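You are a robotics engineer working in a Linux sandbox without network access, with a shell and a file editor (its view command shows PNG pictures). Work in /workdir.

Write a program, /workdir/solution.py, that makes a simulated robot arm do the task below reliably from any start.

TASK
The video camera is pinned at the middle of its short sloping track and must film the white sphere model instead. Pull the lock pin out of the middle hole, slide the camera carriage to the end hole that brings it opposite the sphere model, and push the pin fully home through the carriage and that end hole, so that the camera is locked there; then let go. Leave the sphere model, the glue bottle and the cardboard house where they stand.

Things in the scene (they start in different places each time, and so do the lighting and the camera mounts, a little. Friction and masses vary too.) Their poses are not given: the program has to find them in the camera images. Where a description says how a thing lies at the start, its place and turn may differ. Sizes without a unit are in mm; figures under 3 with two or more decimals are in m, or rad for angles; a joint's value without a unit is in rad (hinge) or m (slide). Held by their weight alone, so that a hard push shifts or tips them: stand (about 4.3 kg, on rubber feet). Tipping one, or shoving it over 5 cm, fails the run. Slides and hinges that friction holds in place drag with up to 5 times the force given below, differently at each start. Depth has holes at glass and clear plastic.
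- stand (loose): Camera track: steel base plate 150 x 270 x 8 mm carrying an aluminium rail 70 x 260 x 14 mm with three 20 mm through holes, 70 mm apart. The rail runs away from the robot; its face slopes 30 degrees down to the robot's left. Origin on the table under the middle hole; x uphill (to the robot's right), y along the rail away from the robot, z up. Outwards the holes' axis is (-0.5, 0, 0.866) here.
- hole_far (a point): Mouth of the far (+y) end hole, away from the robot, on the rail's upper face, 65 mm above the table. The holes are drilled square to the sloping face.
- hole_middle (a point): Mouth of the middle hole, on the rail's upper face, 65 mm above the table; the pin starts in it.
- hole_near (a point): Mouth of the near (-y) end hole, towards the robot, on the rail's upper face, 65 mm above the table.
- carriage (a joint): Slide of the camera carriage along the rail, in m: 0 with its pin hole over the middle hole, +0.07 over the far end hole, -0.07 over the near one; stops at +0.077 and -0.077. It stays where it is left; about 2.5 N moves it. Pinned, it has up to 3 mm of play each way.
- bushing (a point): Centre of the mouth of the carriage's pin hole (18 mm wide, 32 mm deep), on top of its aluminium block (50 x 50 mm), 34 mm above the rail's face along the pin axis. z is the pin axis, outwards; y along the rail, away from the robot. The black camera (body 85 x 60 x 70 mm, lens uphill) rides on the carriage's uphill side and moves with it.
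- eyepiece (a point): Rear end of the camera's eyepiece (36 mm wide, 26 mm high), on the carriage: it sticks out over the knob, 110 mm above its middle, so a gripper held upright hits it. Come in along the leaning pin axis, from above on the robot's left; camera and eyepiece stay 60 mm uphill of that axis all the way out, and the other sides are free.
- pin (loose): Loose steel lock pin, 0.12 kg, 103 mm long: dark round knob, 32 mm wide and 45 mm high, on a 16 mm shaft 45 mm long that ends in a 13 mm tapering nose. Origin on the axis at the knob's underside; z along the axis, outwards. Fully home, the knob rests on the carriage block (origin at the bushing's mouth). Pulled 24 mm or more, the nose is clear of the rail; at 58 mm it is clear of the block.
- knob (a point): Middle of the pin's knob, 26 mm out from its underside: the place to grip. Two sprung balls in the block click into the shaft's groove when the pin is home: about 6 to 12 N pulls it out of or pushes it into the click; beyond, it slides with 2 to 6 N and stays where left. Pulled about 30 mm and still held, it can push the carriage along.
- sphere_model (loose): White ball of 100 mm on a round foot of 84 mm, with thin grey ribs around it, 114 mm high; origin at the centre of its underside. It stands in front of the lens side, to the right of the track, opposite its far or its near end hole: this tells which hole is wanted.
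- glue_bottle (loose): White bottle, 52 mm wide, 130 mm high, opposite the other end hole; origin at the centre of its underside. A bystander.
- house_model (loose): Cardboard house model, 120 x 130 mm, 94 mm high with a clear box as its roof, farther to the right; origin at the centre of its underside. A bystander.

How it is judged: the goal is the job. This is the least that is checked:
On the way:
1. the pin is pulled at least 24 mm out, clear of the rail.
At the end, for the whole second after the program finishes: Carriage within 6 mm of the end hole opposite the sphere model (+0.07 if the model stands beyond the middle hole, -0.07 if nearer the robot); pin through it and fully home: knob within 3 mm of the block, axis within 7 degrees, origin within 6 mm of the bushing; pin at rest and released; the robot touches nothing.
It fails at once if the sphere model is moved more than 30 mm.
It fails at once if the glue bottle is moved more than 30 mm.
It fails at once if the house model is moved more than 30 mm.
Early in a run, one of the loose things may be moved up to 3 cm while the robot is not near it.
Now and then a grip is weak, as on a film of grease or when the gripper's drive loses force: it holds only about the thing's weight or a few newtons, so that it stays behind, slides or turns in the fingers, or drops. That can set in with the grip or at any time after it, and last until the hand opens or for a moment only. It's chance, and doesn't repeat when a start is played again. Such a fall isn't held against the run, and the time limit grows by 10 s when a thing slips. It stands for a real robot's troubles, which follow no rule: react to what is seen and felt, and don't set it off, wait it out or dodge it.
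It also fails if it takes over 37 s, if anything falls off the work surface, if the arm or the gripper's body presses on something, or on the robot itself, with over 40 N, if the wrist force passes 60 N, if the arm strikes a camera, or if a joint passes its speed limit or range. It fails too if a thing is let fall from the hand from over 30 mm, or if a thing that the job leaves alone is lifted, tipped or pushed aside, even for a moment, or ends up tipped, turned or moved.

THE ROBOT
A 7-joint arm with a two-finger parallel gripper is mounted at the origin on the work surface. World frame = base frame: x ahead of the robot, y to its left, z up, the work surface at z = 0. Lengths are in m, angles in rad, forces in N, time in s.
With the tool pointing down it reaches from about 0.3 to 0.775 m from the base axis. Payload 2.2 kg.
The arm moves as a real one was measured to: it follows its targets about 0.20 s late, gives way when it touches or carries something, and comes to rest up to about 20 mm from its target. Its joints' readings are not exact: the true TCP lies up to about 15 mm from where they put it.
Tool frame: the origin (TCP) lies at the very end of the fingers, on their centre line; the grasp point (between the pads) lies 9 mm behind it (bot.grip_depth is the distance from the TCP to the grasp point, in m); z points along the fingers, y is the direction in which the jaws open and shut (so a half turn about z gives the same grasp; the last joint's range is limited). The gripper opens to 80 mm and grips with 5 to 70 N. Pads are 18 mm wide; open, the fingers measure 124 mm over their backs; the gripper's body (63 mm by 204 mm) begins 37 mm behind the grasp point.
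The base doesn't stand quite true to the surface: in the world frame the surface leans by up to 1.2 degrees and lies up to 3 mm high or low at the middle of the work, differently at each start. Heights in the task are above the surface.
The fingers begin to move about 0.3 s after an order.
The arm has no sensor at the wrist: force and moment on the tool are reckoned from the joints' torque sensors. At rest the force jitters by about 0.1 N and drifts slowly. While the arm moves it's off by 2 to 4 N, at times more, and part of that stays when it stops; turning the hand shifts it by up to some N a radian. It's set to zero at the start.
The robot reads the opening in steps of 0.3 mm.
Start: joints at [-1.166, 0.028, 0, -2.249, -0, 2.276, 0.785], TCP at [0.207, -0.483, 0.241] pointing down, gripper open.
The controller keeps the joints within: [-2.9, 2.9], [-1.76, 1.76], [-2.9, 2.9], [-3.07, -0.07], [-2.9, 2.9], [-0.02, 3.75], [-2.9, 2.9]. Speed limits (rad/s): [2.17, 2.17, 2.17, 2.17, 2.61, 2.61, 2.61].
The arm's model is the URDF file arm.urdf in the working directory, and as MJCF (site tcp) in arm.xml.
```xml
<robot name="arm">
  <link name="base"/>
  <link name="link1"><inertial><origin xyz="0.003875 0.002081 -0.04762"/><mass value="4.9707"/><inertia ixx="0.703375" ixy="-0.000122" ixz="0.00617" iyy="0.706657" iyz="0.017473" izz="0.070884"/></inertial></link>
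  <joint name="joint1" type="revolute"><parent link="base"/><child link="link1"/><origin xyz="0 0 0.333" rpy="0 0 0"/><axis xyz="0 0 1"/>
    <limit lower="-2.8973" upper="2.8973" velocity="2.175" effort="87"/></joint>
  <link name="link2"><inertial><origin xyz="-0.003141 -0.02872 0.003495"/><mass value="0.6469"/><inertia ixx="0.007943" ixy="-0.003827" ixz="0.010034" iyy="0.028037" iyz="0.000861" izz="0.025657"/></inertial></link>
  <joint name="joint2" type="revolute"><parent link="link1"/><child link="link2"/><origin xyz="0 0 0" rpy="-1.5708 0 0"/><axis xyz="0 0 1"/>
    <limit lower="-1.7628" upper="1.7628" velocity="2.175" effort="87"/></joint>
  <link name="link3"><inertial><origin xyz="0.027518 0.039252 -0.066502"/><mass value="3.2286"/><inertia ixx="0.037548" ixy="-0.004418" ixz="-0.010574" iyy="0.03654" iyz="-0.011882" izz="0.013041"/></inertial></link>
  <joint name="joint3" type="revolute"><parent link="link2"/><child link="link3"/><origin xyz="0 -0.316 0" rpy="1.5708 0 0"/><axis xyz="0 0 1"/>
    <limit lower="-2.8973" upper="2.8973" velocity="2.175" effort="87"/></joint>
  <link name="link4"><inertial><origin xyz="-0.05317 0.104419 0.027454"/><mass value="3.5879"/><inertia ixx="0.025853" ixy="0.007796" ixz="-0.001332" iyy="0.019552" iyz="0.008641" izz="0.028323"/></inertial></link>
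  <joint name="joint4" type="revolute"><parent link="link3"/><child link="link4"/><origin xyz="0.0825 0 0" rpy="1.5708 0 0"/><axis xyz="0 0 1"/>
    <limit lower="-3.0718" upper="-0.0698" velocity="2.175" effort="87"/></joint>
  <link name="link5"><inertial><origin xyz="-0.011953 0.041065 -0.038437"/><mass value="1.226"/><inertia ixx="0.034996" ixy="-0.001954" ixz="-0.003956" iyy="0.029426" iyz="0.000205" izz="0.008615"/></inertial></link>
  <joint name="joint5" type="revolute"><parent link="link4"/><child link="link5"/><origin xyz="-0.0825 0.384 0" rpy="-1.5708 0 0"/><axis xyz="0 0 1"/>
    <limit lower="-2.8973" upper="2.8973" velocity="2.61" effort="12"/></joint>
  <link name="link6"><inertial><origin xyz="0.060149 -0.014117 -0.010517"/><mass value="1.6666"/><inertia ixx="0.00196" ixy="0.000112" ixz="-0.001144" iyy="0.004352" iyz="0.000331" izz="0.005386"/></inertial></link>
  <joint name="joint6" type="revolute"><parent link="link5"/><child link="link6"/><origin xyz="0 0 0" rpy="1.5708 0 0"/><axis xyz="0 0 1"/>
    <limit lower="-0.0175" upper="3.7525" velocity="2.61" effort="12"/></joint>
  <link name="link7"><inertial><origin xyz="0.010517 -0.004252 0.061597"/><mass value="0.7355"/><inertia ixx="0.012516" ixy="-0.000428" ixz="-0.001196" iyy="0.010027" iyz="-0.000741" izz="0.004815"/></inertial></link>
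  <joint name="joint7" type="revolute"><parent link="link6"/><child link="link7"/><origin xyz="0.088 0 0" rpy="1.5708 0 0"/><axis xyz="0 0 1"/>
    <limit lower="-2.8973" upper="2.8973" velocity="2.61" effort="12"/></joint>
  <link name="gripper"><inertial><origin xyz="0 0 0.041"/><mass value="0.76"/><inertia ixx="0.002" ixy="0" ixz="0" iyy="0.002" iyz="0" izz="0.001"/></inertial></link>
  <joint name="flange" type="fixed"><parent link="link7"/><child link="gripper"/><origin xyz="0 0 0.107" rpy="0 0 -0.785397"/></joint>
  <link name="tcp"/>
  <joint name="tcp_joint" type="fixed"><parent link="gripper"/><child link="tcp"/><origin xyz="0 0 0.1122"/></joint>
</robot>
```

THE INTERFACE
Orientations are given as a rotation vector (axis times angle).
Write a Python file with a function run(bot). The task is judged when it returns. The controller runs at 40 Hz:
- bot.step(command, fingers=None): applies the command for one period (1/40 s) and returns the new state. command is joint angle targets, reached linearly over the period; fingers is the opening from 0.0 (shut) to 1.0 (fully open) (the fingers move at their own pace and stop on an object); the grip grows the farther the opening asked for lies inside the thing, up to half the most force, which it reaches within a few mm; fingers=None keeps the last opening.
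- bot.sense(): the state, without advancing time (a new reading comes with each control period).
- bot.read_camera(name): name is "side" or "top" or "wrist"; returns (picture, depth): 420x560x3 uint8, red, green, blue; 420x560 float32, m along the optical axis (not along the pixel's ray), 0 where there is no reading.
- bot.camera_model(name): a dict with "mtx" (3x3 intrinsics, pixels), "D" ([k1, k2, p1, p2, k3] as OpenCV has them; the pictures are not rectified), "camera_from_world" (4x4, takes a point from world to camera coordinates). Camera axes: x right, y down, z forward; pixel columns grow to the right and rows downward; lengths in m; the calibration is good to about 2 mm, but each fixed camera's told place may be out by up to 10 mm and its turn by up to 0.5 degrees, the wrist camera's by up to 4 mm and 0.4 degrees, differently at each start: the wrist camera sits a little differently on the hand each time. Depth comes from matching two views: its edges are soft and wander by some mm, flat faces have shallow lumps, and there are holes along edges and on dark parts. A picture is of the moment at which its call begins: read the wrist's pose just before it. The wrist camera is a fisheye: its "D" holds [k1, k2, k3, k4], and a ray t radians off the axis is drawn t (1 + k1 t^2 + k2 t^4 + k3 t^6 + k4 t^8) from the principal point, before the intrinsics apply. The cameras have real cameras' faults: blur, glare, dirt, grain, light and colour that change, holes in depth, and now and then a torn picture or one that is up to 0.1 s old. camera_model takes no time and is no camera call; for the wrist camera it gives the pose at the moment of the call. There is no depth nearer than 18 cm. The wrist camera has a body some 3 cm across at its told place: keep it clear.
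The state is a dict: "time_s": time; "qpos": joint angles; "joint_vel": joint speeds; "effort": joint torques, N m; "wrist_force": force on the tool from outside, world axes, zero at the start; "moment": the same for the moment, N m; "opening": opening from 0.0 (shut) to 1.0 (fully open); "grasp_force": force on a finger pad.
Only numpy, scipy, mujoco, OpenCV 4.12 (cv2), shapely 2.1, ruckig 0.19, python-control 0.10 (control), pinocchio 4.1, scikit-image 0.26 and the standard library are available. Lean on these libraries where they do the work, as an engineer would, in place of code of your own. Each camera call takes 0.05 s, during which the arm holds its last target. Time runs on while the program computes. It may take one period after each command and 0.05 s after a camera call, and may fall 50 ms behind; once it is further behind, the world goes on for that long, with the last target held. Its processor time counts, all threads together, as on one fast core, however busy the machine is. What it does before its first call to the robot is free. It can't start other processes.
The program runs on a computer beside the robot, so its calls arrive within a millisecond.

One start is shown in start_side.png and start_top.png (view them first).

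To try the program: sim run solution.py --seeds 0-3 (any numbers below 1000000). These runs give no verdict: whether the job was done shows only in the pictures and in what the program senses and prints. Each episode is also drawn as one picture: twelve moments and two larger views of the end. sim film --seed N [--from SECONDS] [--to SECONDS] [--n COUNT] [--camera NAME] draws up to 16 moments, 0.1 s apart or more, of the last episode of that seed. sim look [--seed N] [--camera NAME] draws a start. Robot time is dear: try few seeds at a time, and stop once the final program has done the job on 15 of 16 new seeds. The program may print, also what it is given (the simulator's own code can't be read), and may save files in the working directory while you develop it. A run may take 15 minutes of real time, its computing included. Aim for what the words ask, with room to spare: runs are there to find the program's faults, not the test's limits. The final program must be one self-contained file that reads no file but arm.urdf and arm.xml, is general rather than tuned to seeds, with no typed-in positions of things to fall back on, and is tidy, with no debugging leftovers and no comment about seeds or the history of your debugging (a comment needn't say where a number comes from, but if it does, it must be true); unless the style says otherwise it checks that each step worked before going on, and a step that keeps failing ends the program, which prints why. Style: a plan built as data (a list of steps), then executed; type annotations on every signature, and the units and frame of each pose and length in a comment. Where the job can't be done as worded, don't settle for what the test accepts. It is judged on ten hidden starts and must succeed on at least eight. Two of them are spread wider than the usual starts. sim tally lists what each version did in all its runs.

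```bash
cd /workdir; ls -la; cat arm.xml; sim --help; nproc
```

View /workdir/start_side.png

View /workdir/start_top.png

```text
total 592
drwxr-xr-x  3 agent agent   4096 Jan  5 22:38 .
drwxr-xr-x 23 root  root    4096 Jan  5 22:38 ..
-rw-r--r--  1 agent agent   3571 Jan  1  1970 arm.urdf
-rw-r--r--  1 agent agent   2541 Jan  1  1970 arm.xml
drwxr-xr-x  2 agent agent   4096 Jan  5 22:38 pics
-rw-r--r--  1 agent agent 265672 Jan  1  1970 start_side.png
-rw-r--r--  1 agent agent 316643 Jan  1  1970 start_top.png
<mujoco model="arm">
  <compiler angle="radian" eulerseq="XYZ"/>
  <worldbody>
    <body name="link1" pos="0 0 0.333" euler="0 0 0">
      <joint name="joint1" axis="0 0 1" range="-2.8973 2.8973" armature="0.159"/>
      <inertial pos="0.003875 0.002081 -0.04762" mass="4.9707" fullinertia="0.703375 0.706657 0.070884 -0.000122 0.00617 0.017473"/>
      <body name="link2" pos="0 0 0" euler="-1.5708 0 0">
        <joint name="joint2" axis="0 0 1" range="-1.7628 1.7628" armature="0.119"/>
        <inertial pos="-0.003141 -0.02872 0.003495" mass="0.6469" fullinertia="0.007943 0.028037 0.025657 -0.003827 0.010034 0.000861"/>
        <body name="link3" pos="0 -0.316 0" euler="1.5708 0 0">
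          <joint name="joint3" axis="0 0 1" range="-2.8973 2.8973" armature="0.101"/>
          <inertial pos="0.027518 0.039252 -0.066502" mass="3.2286" fullinertia="0.037548 0.03654 0.013041 -0.004418 -0.010574 -0.011882"/>
          <body name="link4" pos="0.0825 0 0" euler="1.5708 0 0">
            <joint name="joint4" axis="0 0 1" range="-3.0718 -0.0698" armature="0.0946"/>
            <inertial pos="-0.05317 0.104419 0.027454" mass="3.5879" fullinertia="0.025853 0.019552 0.028323 0.007796 -0.001332 0.008641"/>
            <body name="link5" pos="-0.0825 0.384 0" euler="-1.5708 0 0">
              <joint name="joint5" axis="0 0 1" range="-2.8973 2.8973" armature="0.0529"/>
              <inertial pos="-0.011953 0.041065 -0.038437" mass="1.226" fullinertia="0.034996 0.029426 0.008615 -0.001954 -0.003956 0.000205"/>
              <body name="link6" pos="0 0 0" euler="1.5708 0 0">
                <joint name="joint6" axis="0 0 1" range="-0.0175 3.7525" armature="0.0323"/>
                <inertial pos="0.060149 -0.014117 -0.010517" mass="1.6666" fullinertia="0.00196 0.004352 0.005386 0.000112 -0.001144 0.000331"/>
                <body name="link7" pos="0.088 0 0" euler="1.5708 0 0">
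                  <joint name="joint7" axis="0 0 1" range="-2.8973 2.8973" armature="0.027"/>
                  <inertial pos="0.010517 -0.004252 0.061597" mass="0.7355" fullinertia="0.012516 0.010027 0.004815 -0.000428 -0.001196 -0.000741"/>
                  <body name="gripper" pos="0 0 0.107" euler="0 0 -0.785397">
                    <inertial pos="0 0 0.041" mass="0.76" diaginertia="0.002 0.002 0.001"/>
                    <site name="tcp" pos="0 0 0.1122"/>
                  </body>
                </body>
              </body>
            </body>
          </body>
        </body>
      </body>
    </body>
  </worldbody>
</mujoco>usage: sim [-h] {run,look,film,tally} ...

positional arguments:
  {run,look,film,tally}

options:
  -h, --help            show this help message and exit
4
```

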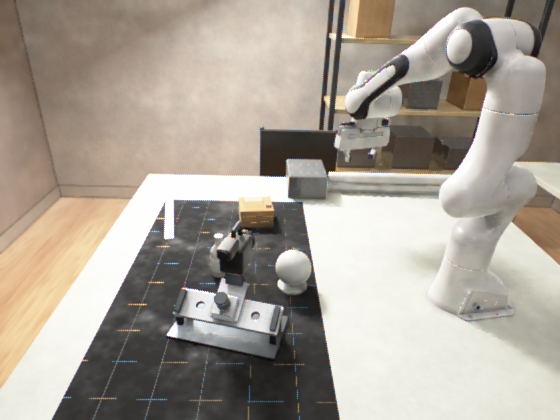

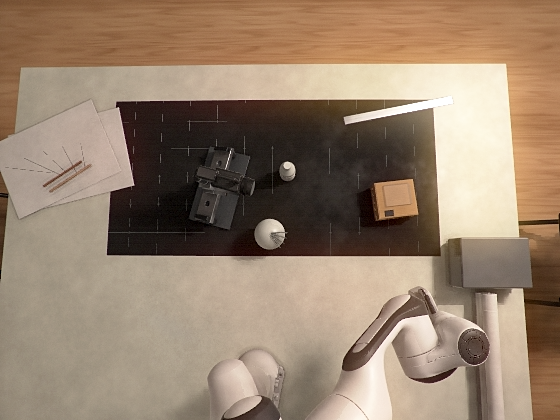

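```bash
cd /workdir; ls -la . pics; sim run -h; sim look -h; sim film -h; sim tally; python3 -V; python3 -c "import matplotlib; print('mpl')"
```

```text
.:
total 592
drwxr-xr-x  3 agent agent   4096 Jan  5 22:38 .
drwxr-xr-x 23 root  root    4096 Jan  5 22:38 ..
-rw-r--r--  1 agent agent   3571 Jan  1  1970 arm.urdf
-rw-r--r--  1 agent agent   2541 Jan  1  1970 arm.xml
drwxr-xr-x  2 agent agent   4096 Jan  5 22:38 pics
-rw-r--r--  1 agent agent 265672 Jan  1  1970 start_side.png
-rw-r--r--  1 agent agent 316643 Jan  1  1970 start_top.png

pics:
total 8
drwxr-xr-x 2 agent agent 4096 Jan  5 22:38 .
drwxr-xr-x 3 agent agent 4096 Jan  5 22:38 ..
usage: sim run [-h] [--seeds SEEDS] [--film] program

positional arguments:
  program

options:
  -h, --help     show this help message and exit
  --seeds SEEDS
  --film
usage: sim look [-h] [--seed SEED] [--camera CAMERA]

options:
  -h, --help       show this help message and exit
  --seed SEED
  --camera CAMERA
usage: sim film [-h] [--seed SEED] [--from START] [--to STOP] [--n N]
                [--camera CAMERA]

options:
  -h, --help       show this help message and exit
  --seed SEED
  --from START
  --to STOP
  --n N
  --camera CAMERA
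no runs yet
Python 3.13.15
mpl
```

```bash
cd /workdir; mkdir -p data; cat > grab.py <<'E'
import numpy as np, pickle, time, os
def run(bot):
    d={}
    for n in ("side","top","wrist"):
        m=bot.camera_model(n); d[n]=(m,*bot.read_camera(n))
        print(n,{k:np.round(v,4).tolist() for k,v in m.items()}, np.linalg.inv(m["camera_from_world"]).round(3))
    d["s"]=bot.sense(); print(d["s"],bot.grip_depth, [a for a in dir(bot) if a[0]!='_'])
    pickle.dump(d,open(f"data/g{time.time():.3f}.pkl","wb"))
E
time sim run grab.py --seeds 0-1; ls data pics; for s in 2 3 4 5 6 7; do sim look --seed $s --camera top; done
```

```text
seed 0: ran (1.45 s)
  peaks (forces smoothed over 0.04 s; joint_speed as a share of its limit): {'wrist_N': 0.06, 'joint_speed': 0.0}
  printed:
    side {'mtx': [[412.7375, 0.0, 267.425], [0.0, 412.7375, 230.4125], [0.0, 0.0, 1.0]], 'D': [-0.0166, 0.0, 0.0, 0.0, 0.0], 'camera_from_world': [[-0.9998, -0.0, 0.0216, 0.5204], [-0.0191, 0.468, -0.8835, 0.1959], [-0.0101, -0.8837, -0.4679, 1.1125], [0.0, 0.0, 0.0, 1.0]]} [[-1.    -0.019 -0.01   0.535]
     [-0.     0.468 -0.884  0.891]
     [ 0.022 -0.884 -0.468  0.682]
     [ 0.     0.     0.     1.   ]]
    top {'mtx': [[378.0992, 0.0, 283.5717], [0.0, 377.6208, 209.7508], [0.0, 0.0, 1.0]], 'D': [-0.0562, 0.0644, 0.0006, 0.0008, -0.0208], 'camera_from_world': [[-0.0102, -0.9999, -0.0095, -0.1166], [-0.9904, 0.0114, -0.1379, 0.541], [0.138, 0.008, -0.9904, 1.2225], [0.0, 0.0, 0.0, 1.0]]} [[-0.01  -0.99   0.138  0.366]
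     [-1.     0.011  0.008 -0.133]
     [-0.01  -0.138 -0.99   1.284]
     [ 0.     0.     0.     1.   ]]
    wrist {'mtx': [[133.4375, 0.0, 280.375], [0.0, 133.175, 207.4438], [0.0, 0.0, 1.0]], 'D': [0.1013, -0.0175, 0.0, 0.0], 'camera_from_world': [[-0.9194, -0.3933, -0.0002, -0.0005], [-0.3677, 0.8592, 0.3556, 0.4431], [-0.1397, 0.3271, -0.9346, 0.5202], [0.0, 0.0, 0.0, 1.0]]} [[-0.919 -0.368 -0.14   0.235]
     [-0.393  0.859  0.327 -0.551]
     [-0.     0.356 -0.935  0.329]
     [ 0.     0.     0.     1.   ]]
    {'time_s': 0.15, 'qpos': array([-1.16609234e+00,  3.21193811e-02,  9.92397716e-05, -2.25235181e+00,
           -6.88407799e-06,  2.27605044e+00,  7.85401722e-01]), 'joint_vel': array([-0.00173254,  0.00077675, -0.00106288, -0.00078283, -0.00026201,
           -0.00166125, -0.00118094]), 'effort': array([ -0.11407725, -30.23449218,  -0.06638907,  21.83229954,
             0.48714101,   2.57157749,   0.04893101]), 'wrist_force': array([ 0.01053348,  0.01697232, -0.06878075]), 'moment': array([ 0.00272686,  0.00071877, -0.00129939]), 'grasp_force': 0.0, 'opening': 0.9981614906832299} 0.0088 ['MotionError', 'camera_model', 'grip_depth', 'read_camera', 'sense', 'step']
seed 1: ran (1.45 s)
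  peaks (forces smoothed over 0.04 s; joint_speed as a share of its limit): {'wrist_N': 0.06, 'joint_speed': 0.0}
  printed:
    side {'mtx': [[412.7375, 0.0, 267.425], [0.0, 412.7375, 230.4125], [0.0, 0.0, 1.0]], 'D': [-0.0166, 0.0, 0.0, 0.0, 0.0], 'camera_from_world': [[-0.9997, 0.0253, -0.0017, 0.5235], [0.0132, 0.4619, -0.8868, 0.1761], [-0.0216, -0.8866, -0.4621, 1.1376], [0.0, 0.0, 0.0, 1.0]]} [[-1.     0.013 -0.022  0.546]
     [ 0.025  0.462 -0.887  0.914]
     [-0.002 -0.887 -0.462  0.683]
     [ 0.     0.     0.     1.   ]]
    top {'mtx': [[378.0992, 0.0, 283.5717], [0.0, 377.6208, 209.7508], [0.0, 0.0, 1.0]], 'D': [-0.0562, 0.0644, 0.0006, 0.0008, -0.0208], 'camera_from_world': [[-0.0203, -0.9998, -0.0037, -0.0928], [-0.9913, 0.0206, -0.1301, 0.5322], [0.1301, 0.001, -0.9915, 1.2445], [0.0, 0.0, 0.0, 1.0]]} [[-2.000e-02 -9.910e-01  1.300e-01  3.640e-01]
     [-1.000e+00  2.100e-02  1.000e-03 -1.050e-01]
     [-4.000e-03 -1.300e-01 -9.910e-01  1.303e+00]
     [ 0.000e+00  0.000e+00  0.000e+00  1.000e+00]]
    wrist {'mtx': [[133.4375, 0.0, 280.375], [0.0, 133.175, 207.4438], [0.0, 0.0, 1.0]], 'D': [0.1013, -0.0175, 0.0, 0.0], 'camera_from_world': [[-0.9194, -0.3933, -0.0002, -0.0005], [-0.3677, 0.8593, 0.3556, 0.4431], [-0.1397, 0.3271, -0.9346, 0.5202], [0.0, 0.0, 0.0, 1.0]]} [[-0.919 -0.368 -0.14   0.235]
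     [-0.393  0.859  0.327 -0.551]
     [-0.     0.356 -0.935  0.329]
     [ 0.     0.     0.     1.   ]]
    {'time_s': 0.15, 'qpos': array([-1.16610466e+00,  3.20958275e-02,  1.01460896e-04, -2.25236451e+00,
           -2.85872128e-06,  2.27605196e+00,  7.85400206e-01]), 'joint_vel': array([ 0.0005857 , -0.00278235, -0.0010401 ,  0.00054636,  0.00171276,
            0.00085009,  0.0005665 ]), 'effort': array([  0.48527535, -30.3456095 ,   0.48742515,  21.78161571,
             0.45747276,   2.59538165,   0.05648904]), 'wrist_force': array([ 0.02216359, -0.04251401, -0.01810594]), 'moment': array([-0.00447389, -0.00070428, -0.00533194]), 'grasp_force': 0.0, 'opening': 0.9981614906832299} 0.0088 ['MotionError', 'camera_model', 'grip_depth', 'read_camera', 'sense', 'step']
2 run
data:
g1799215260.310.pkl
g1799215260.428.pkl

pics:
picture: /workdir/pics/look_1.png
picture: /workdir/pics/look_2.png
picture: /workdir/pics/look_3.png
picture: /workdir/pics/look_4.png
picture: /workdir/pics/look_5.png
picture: /workdir/pics/look_6.png

real	0m5.976s
user	0m0.042s
sys	0m0.004s
```

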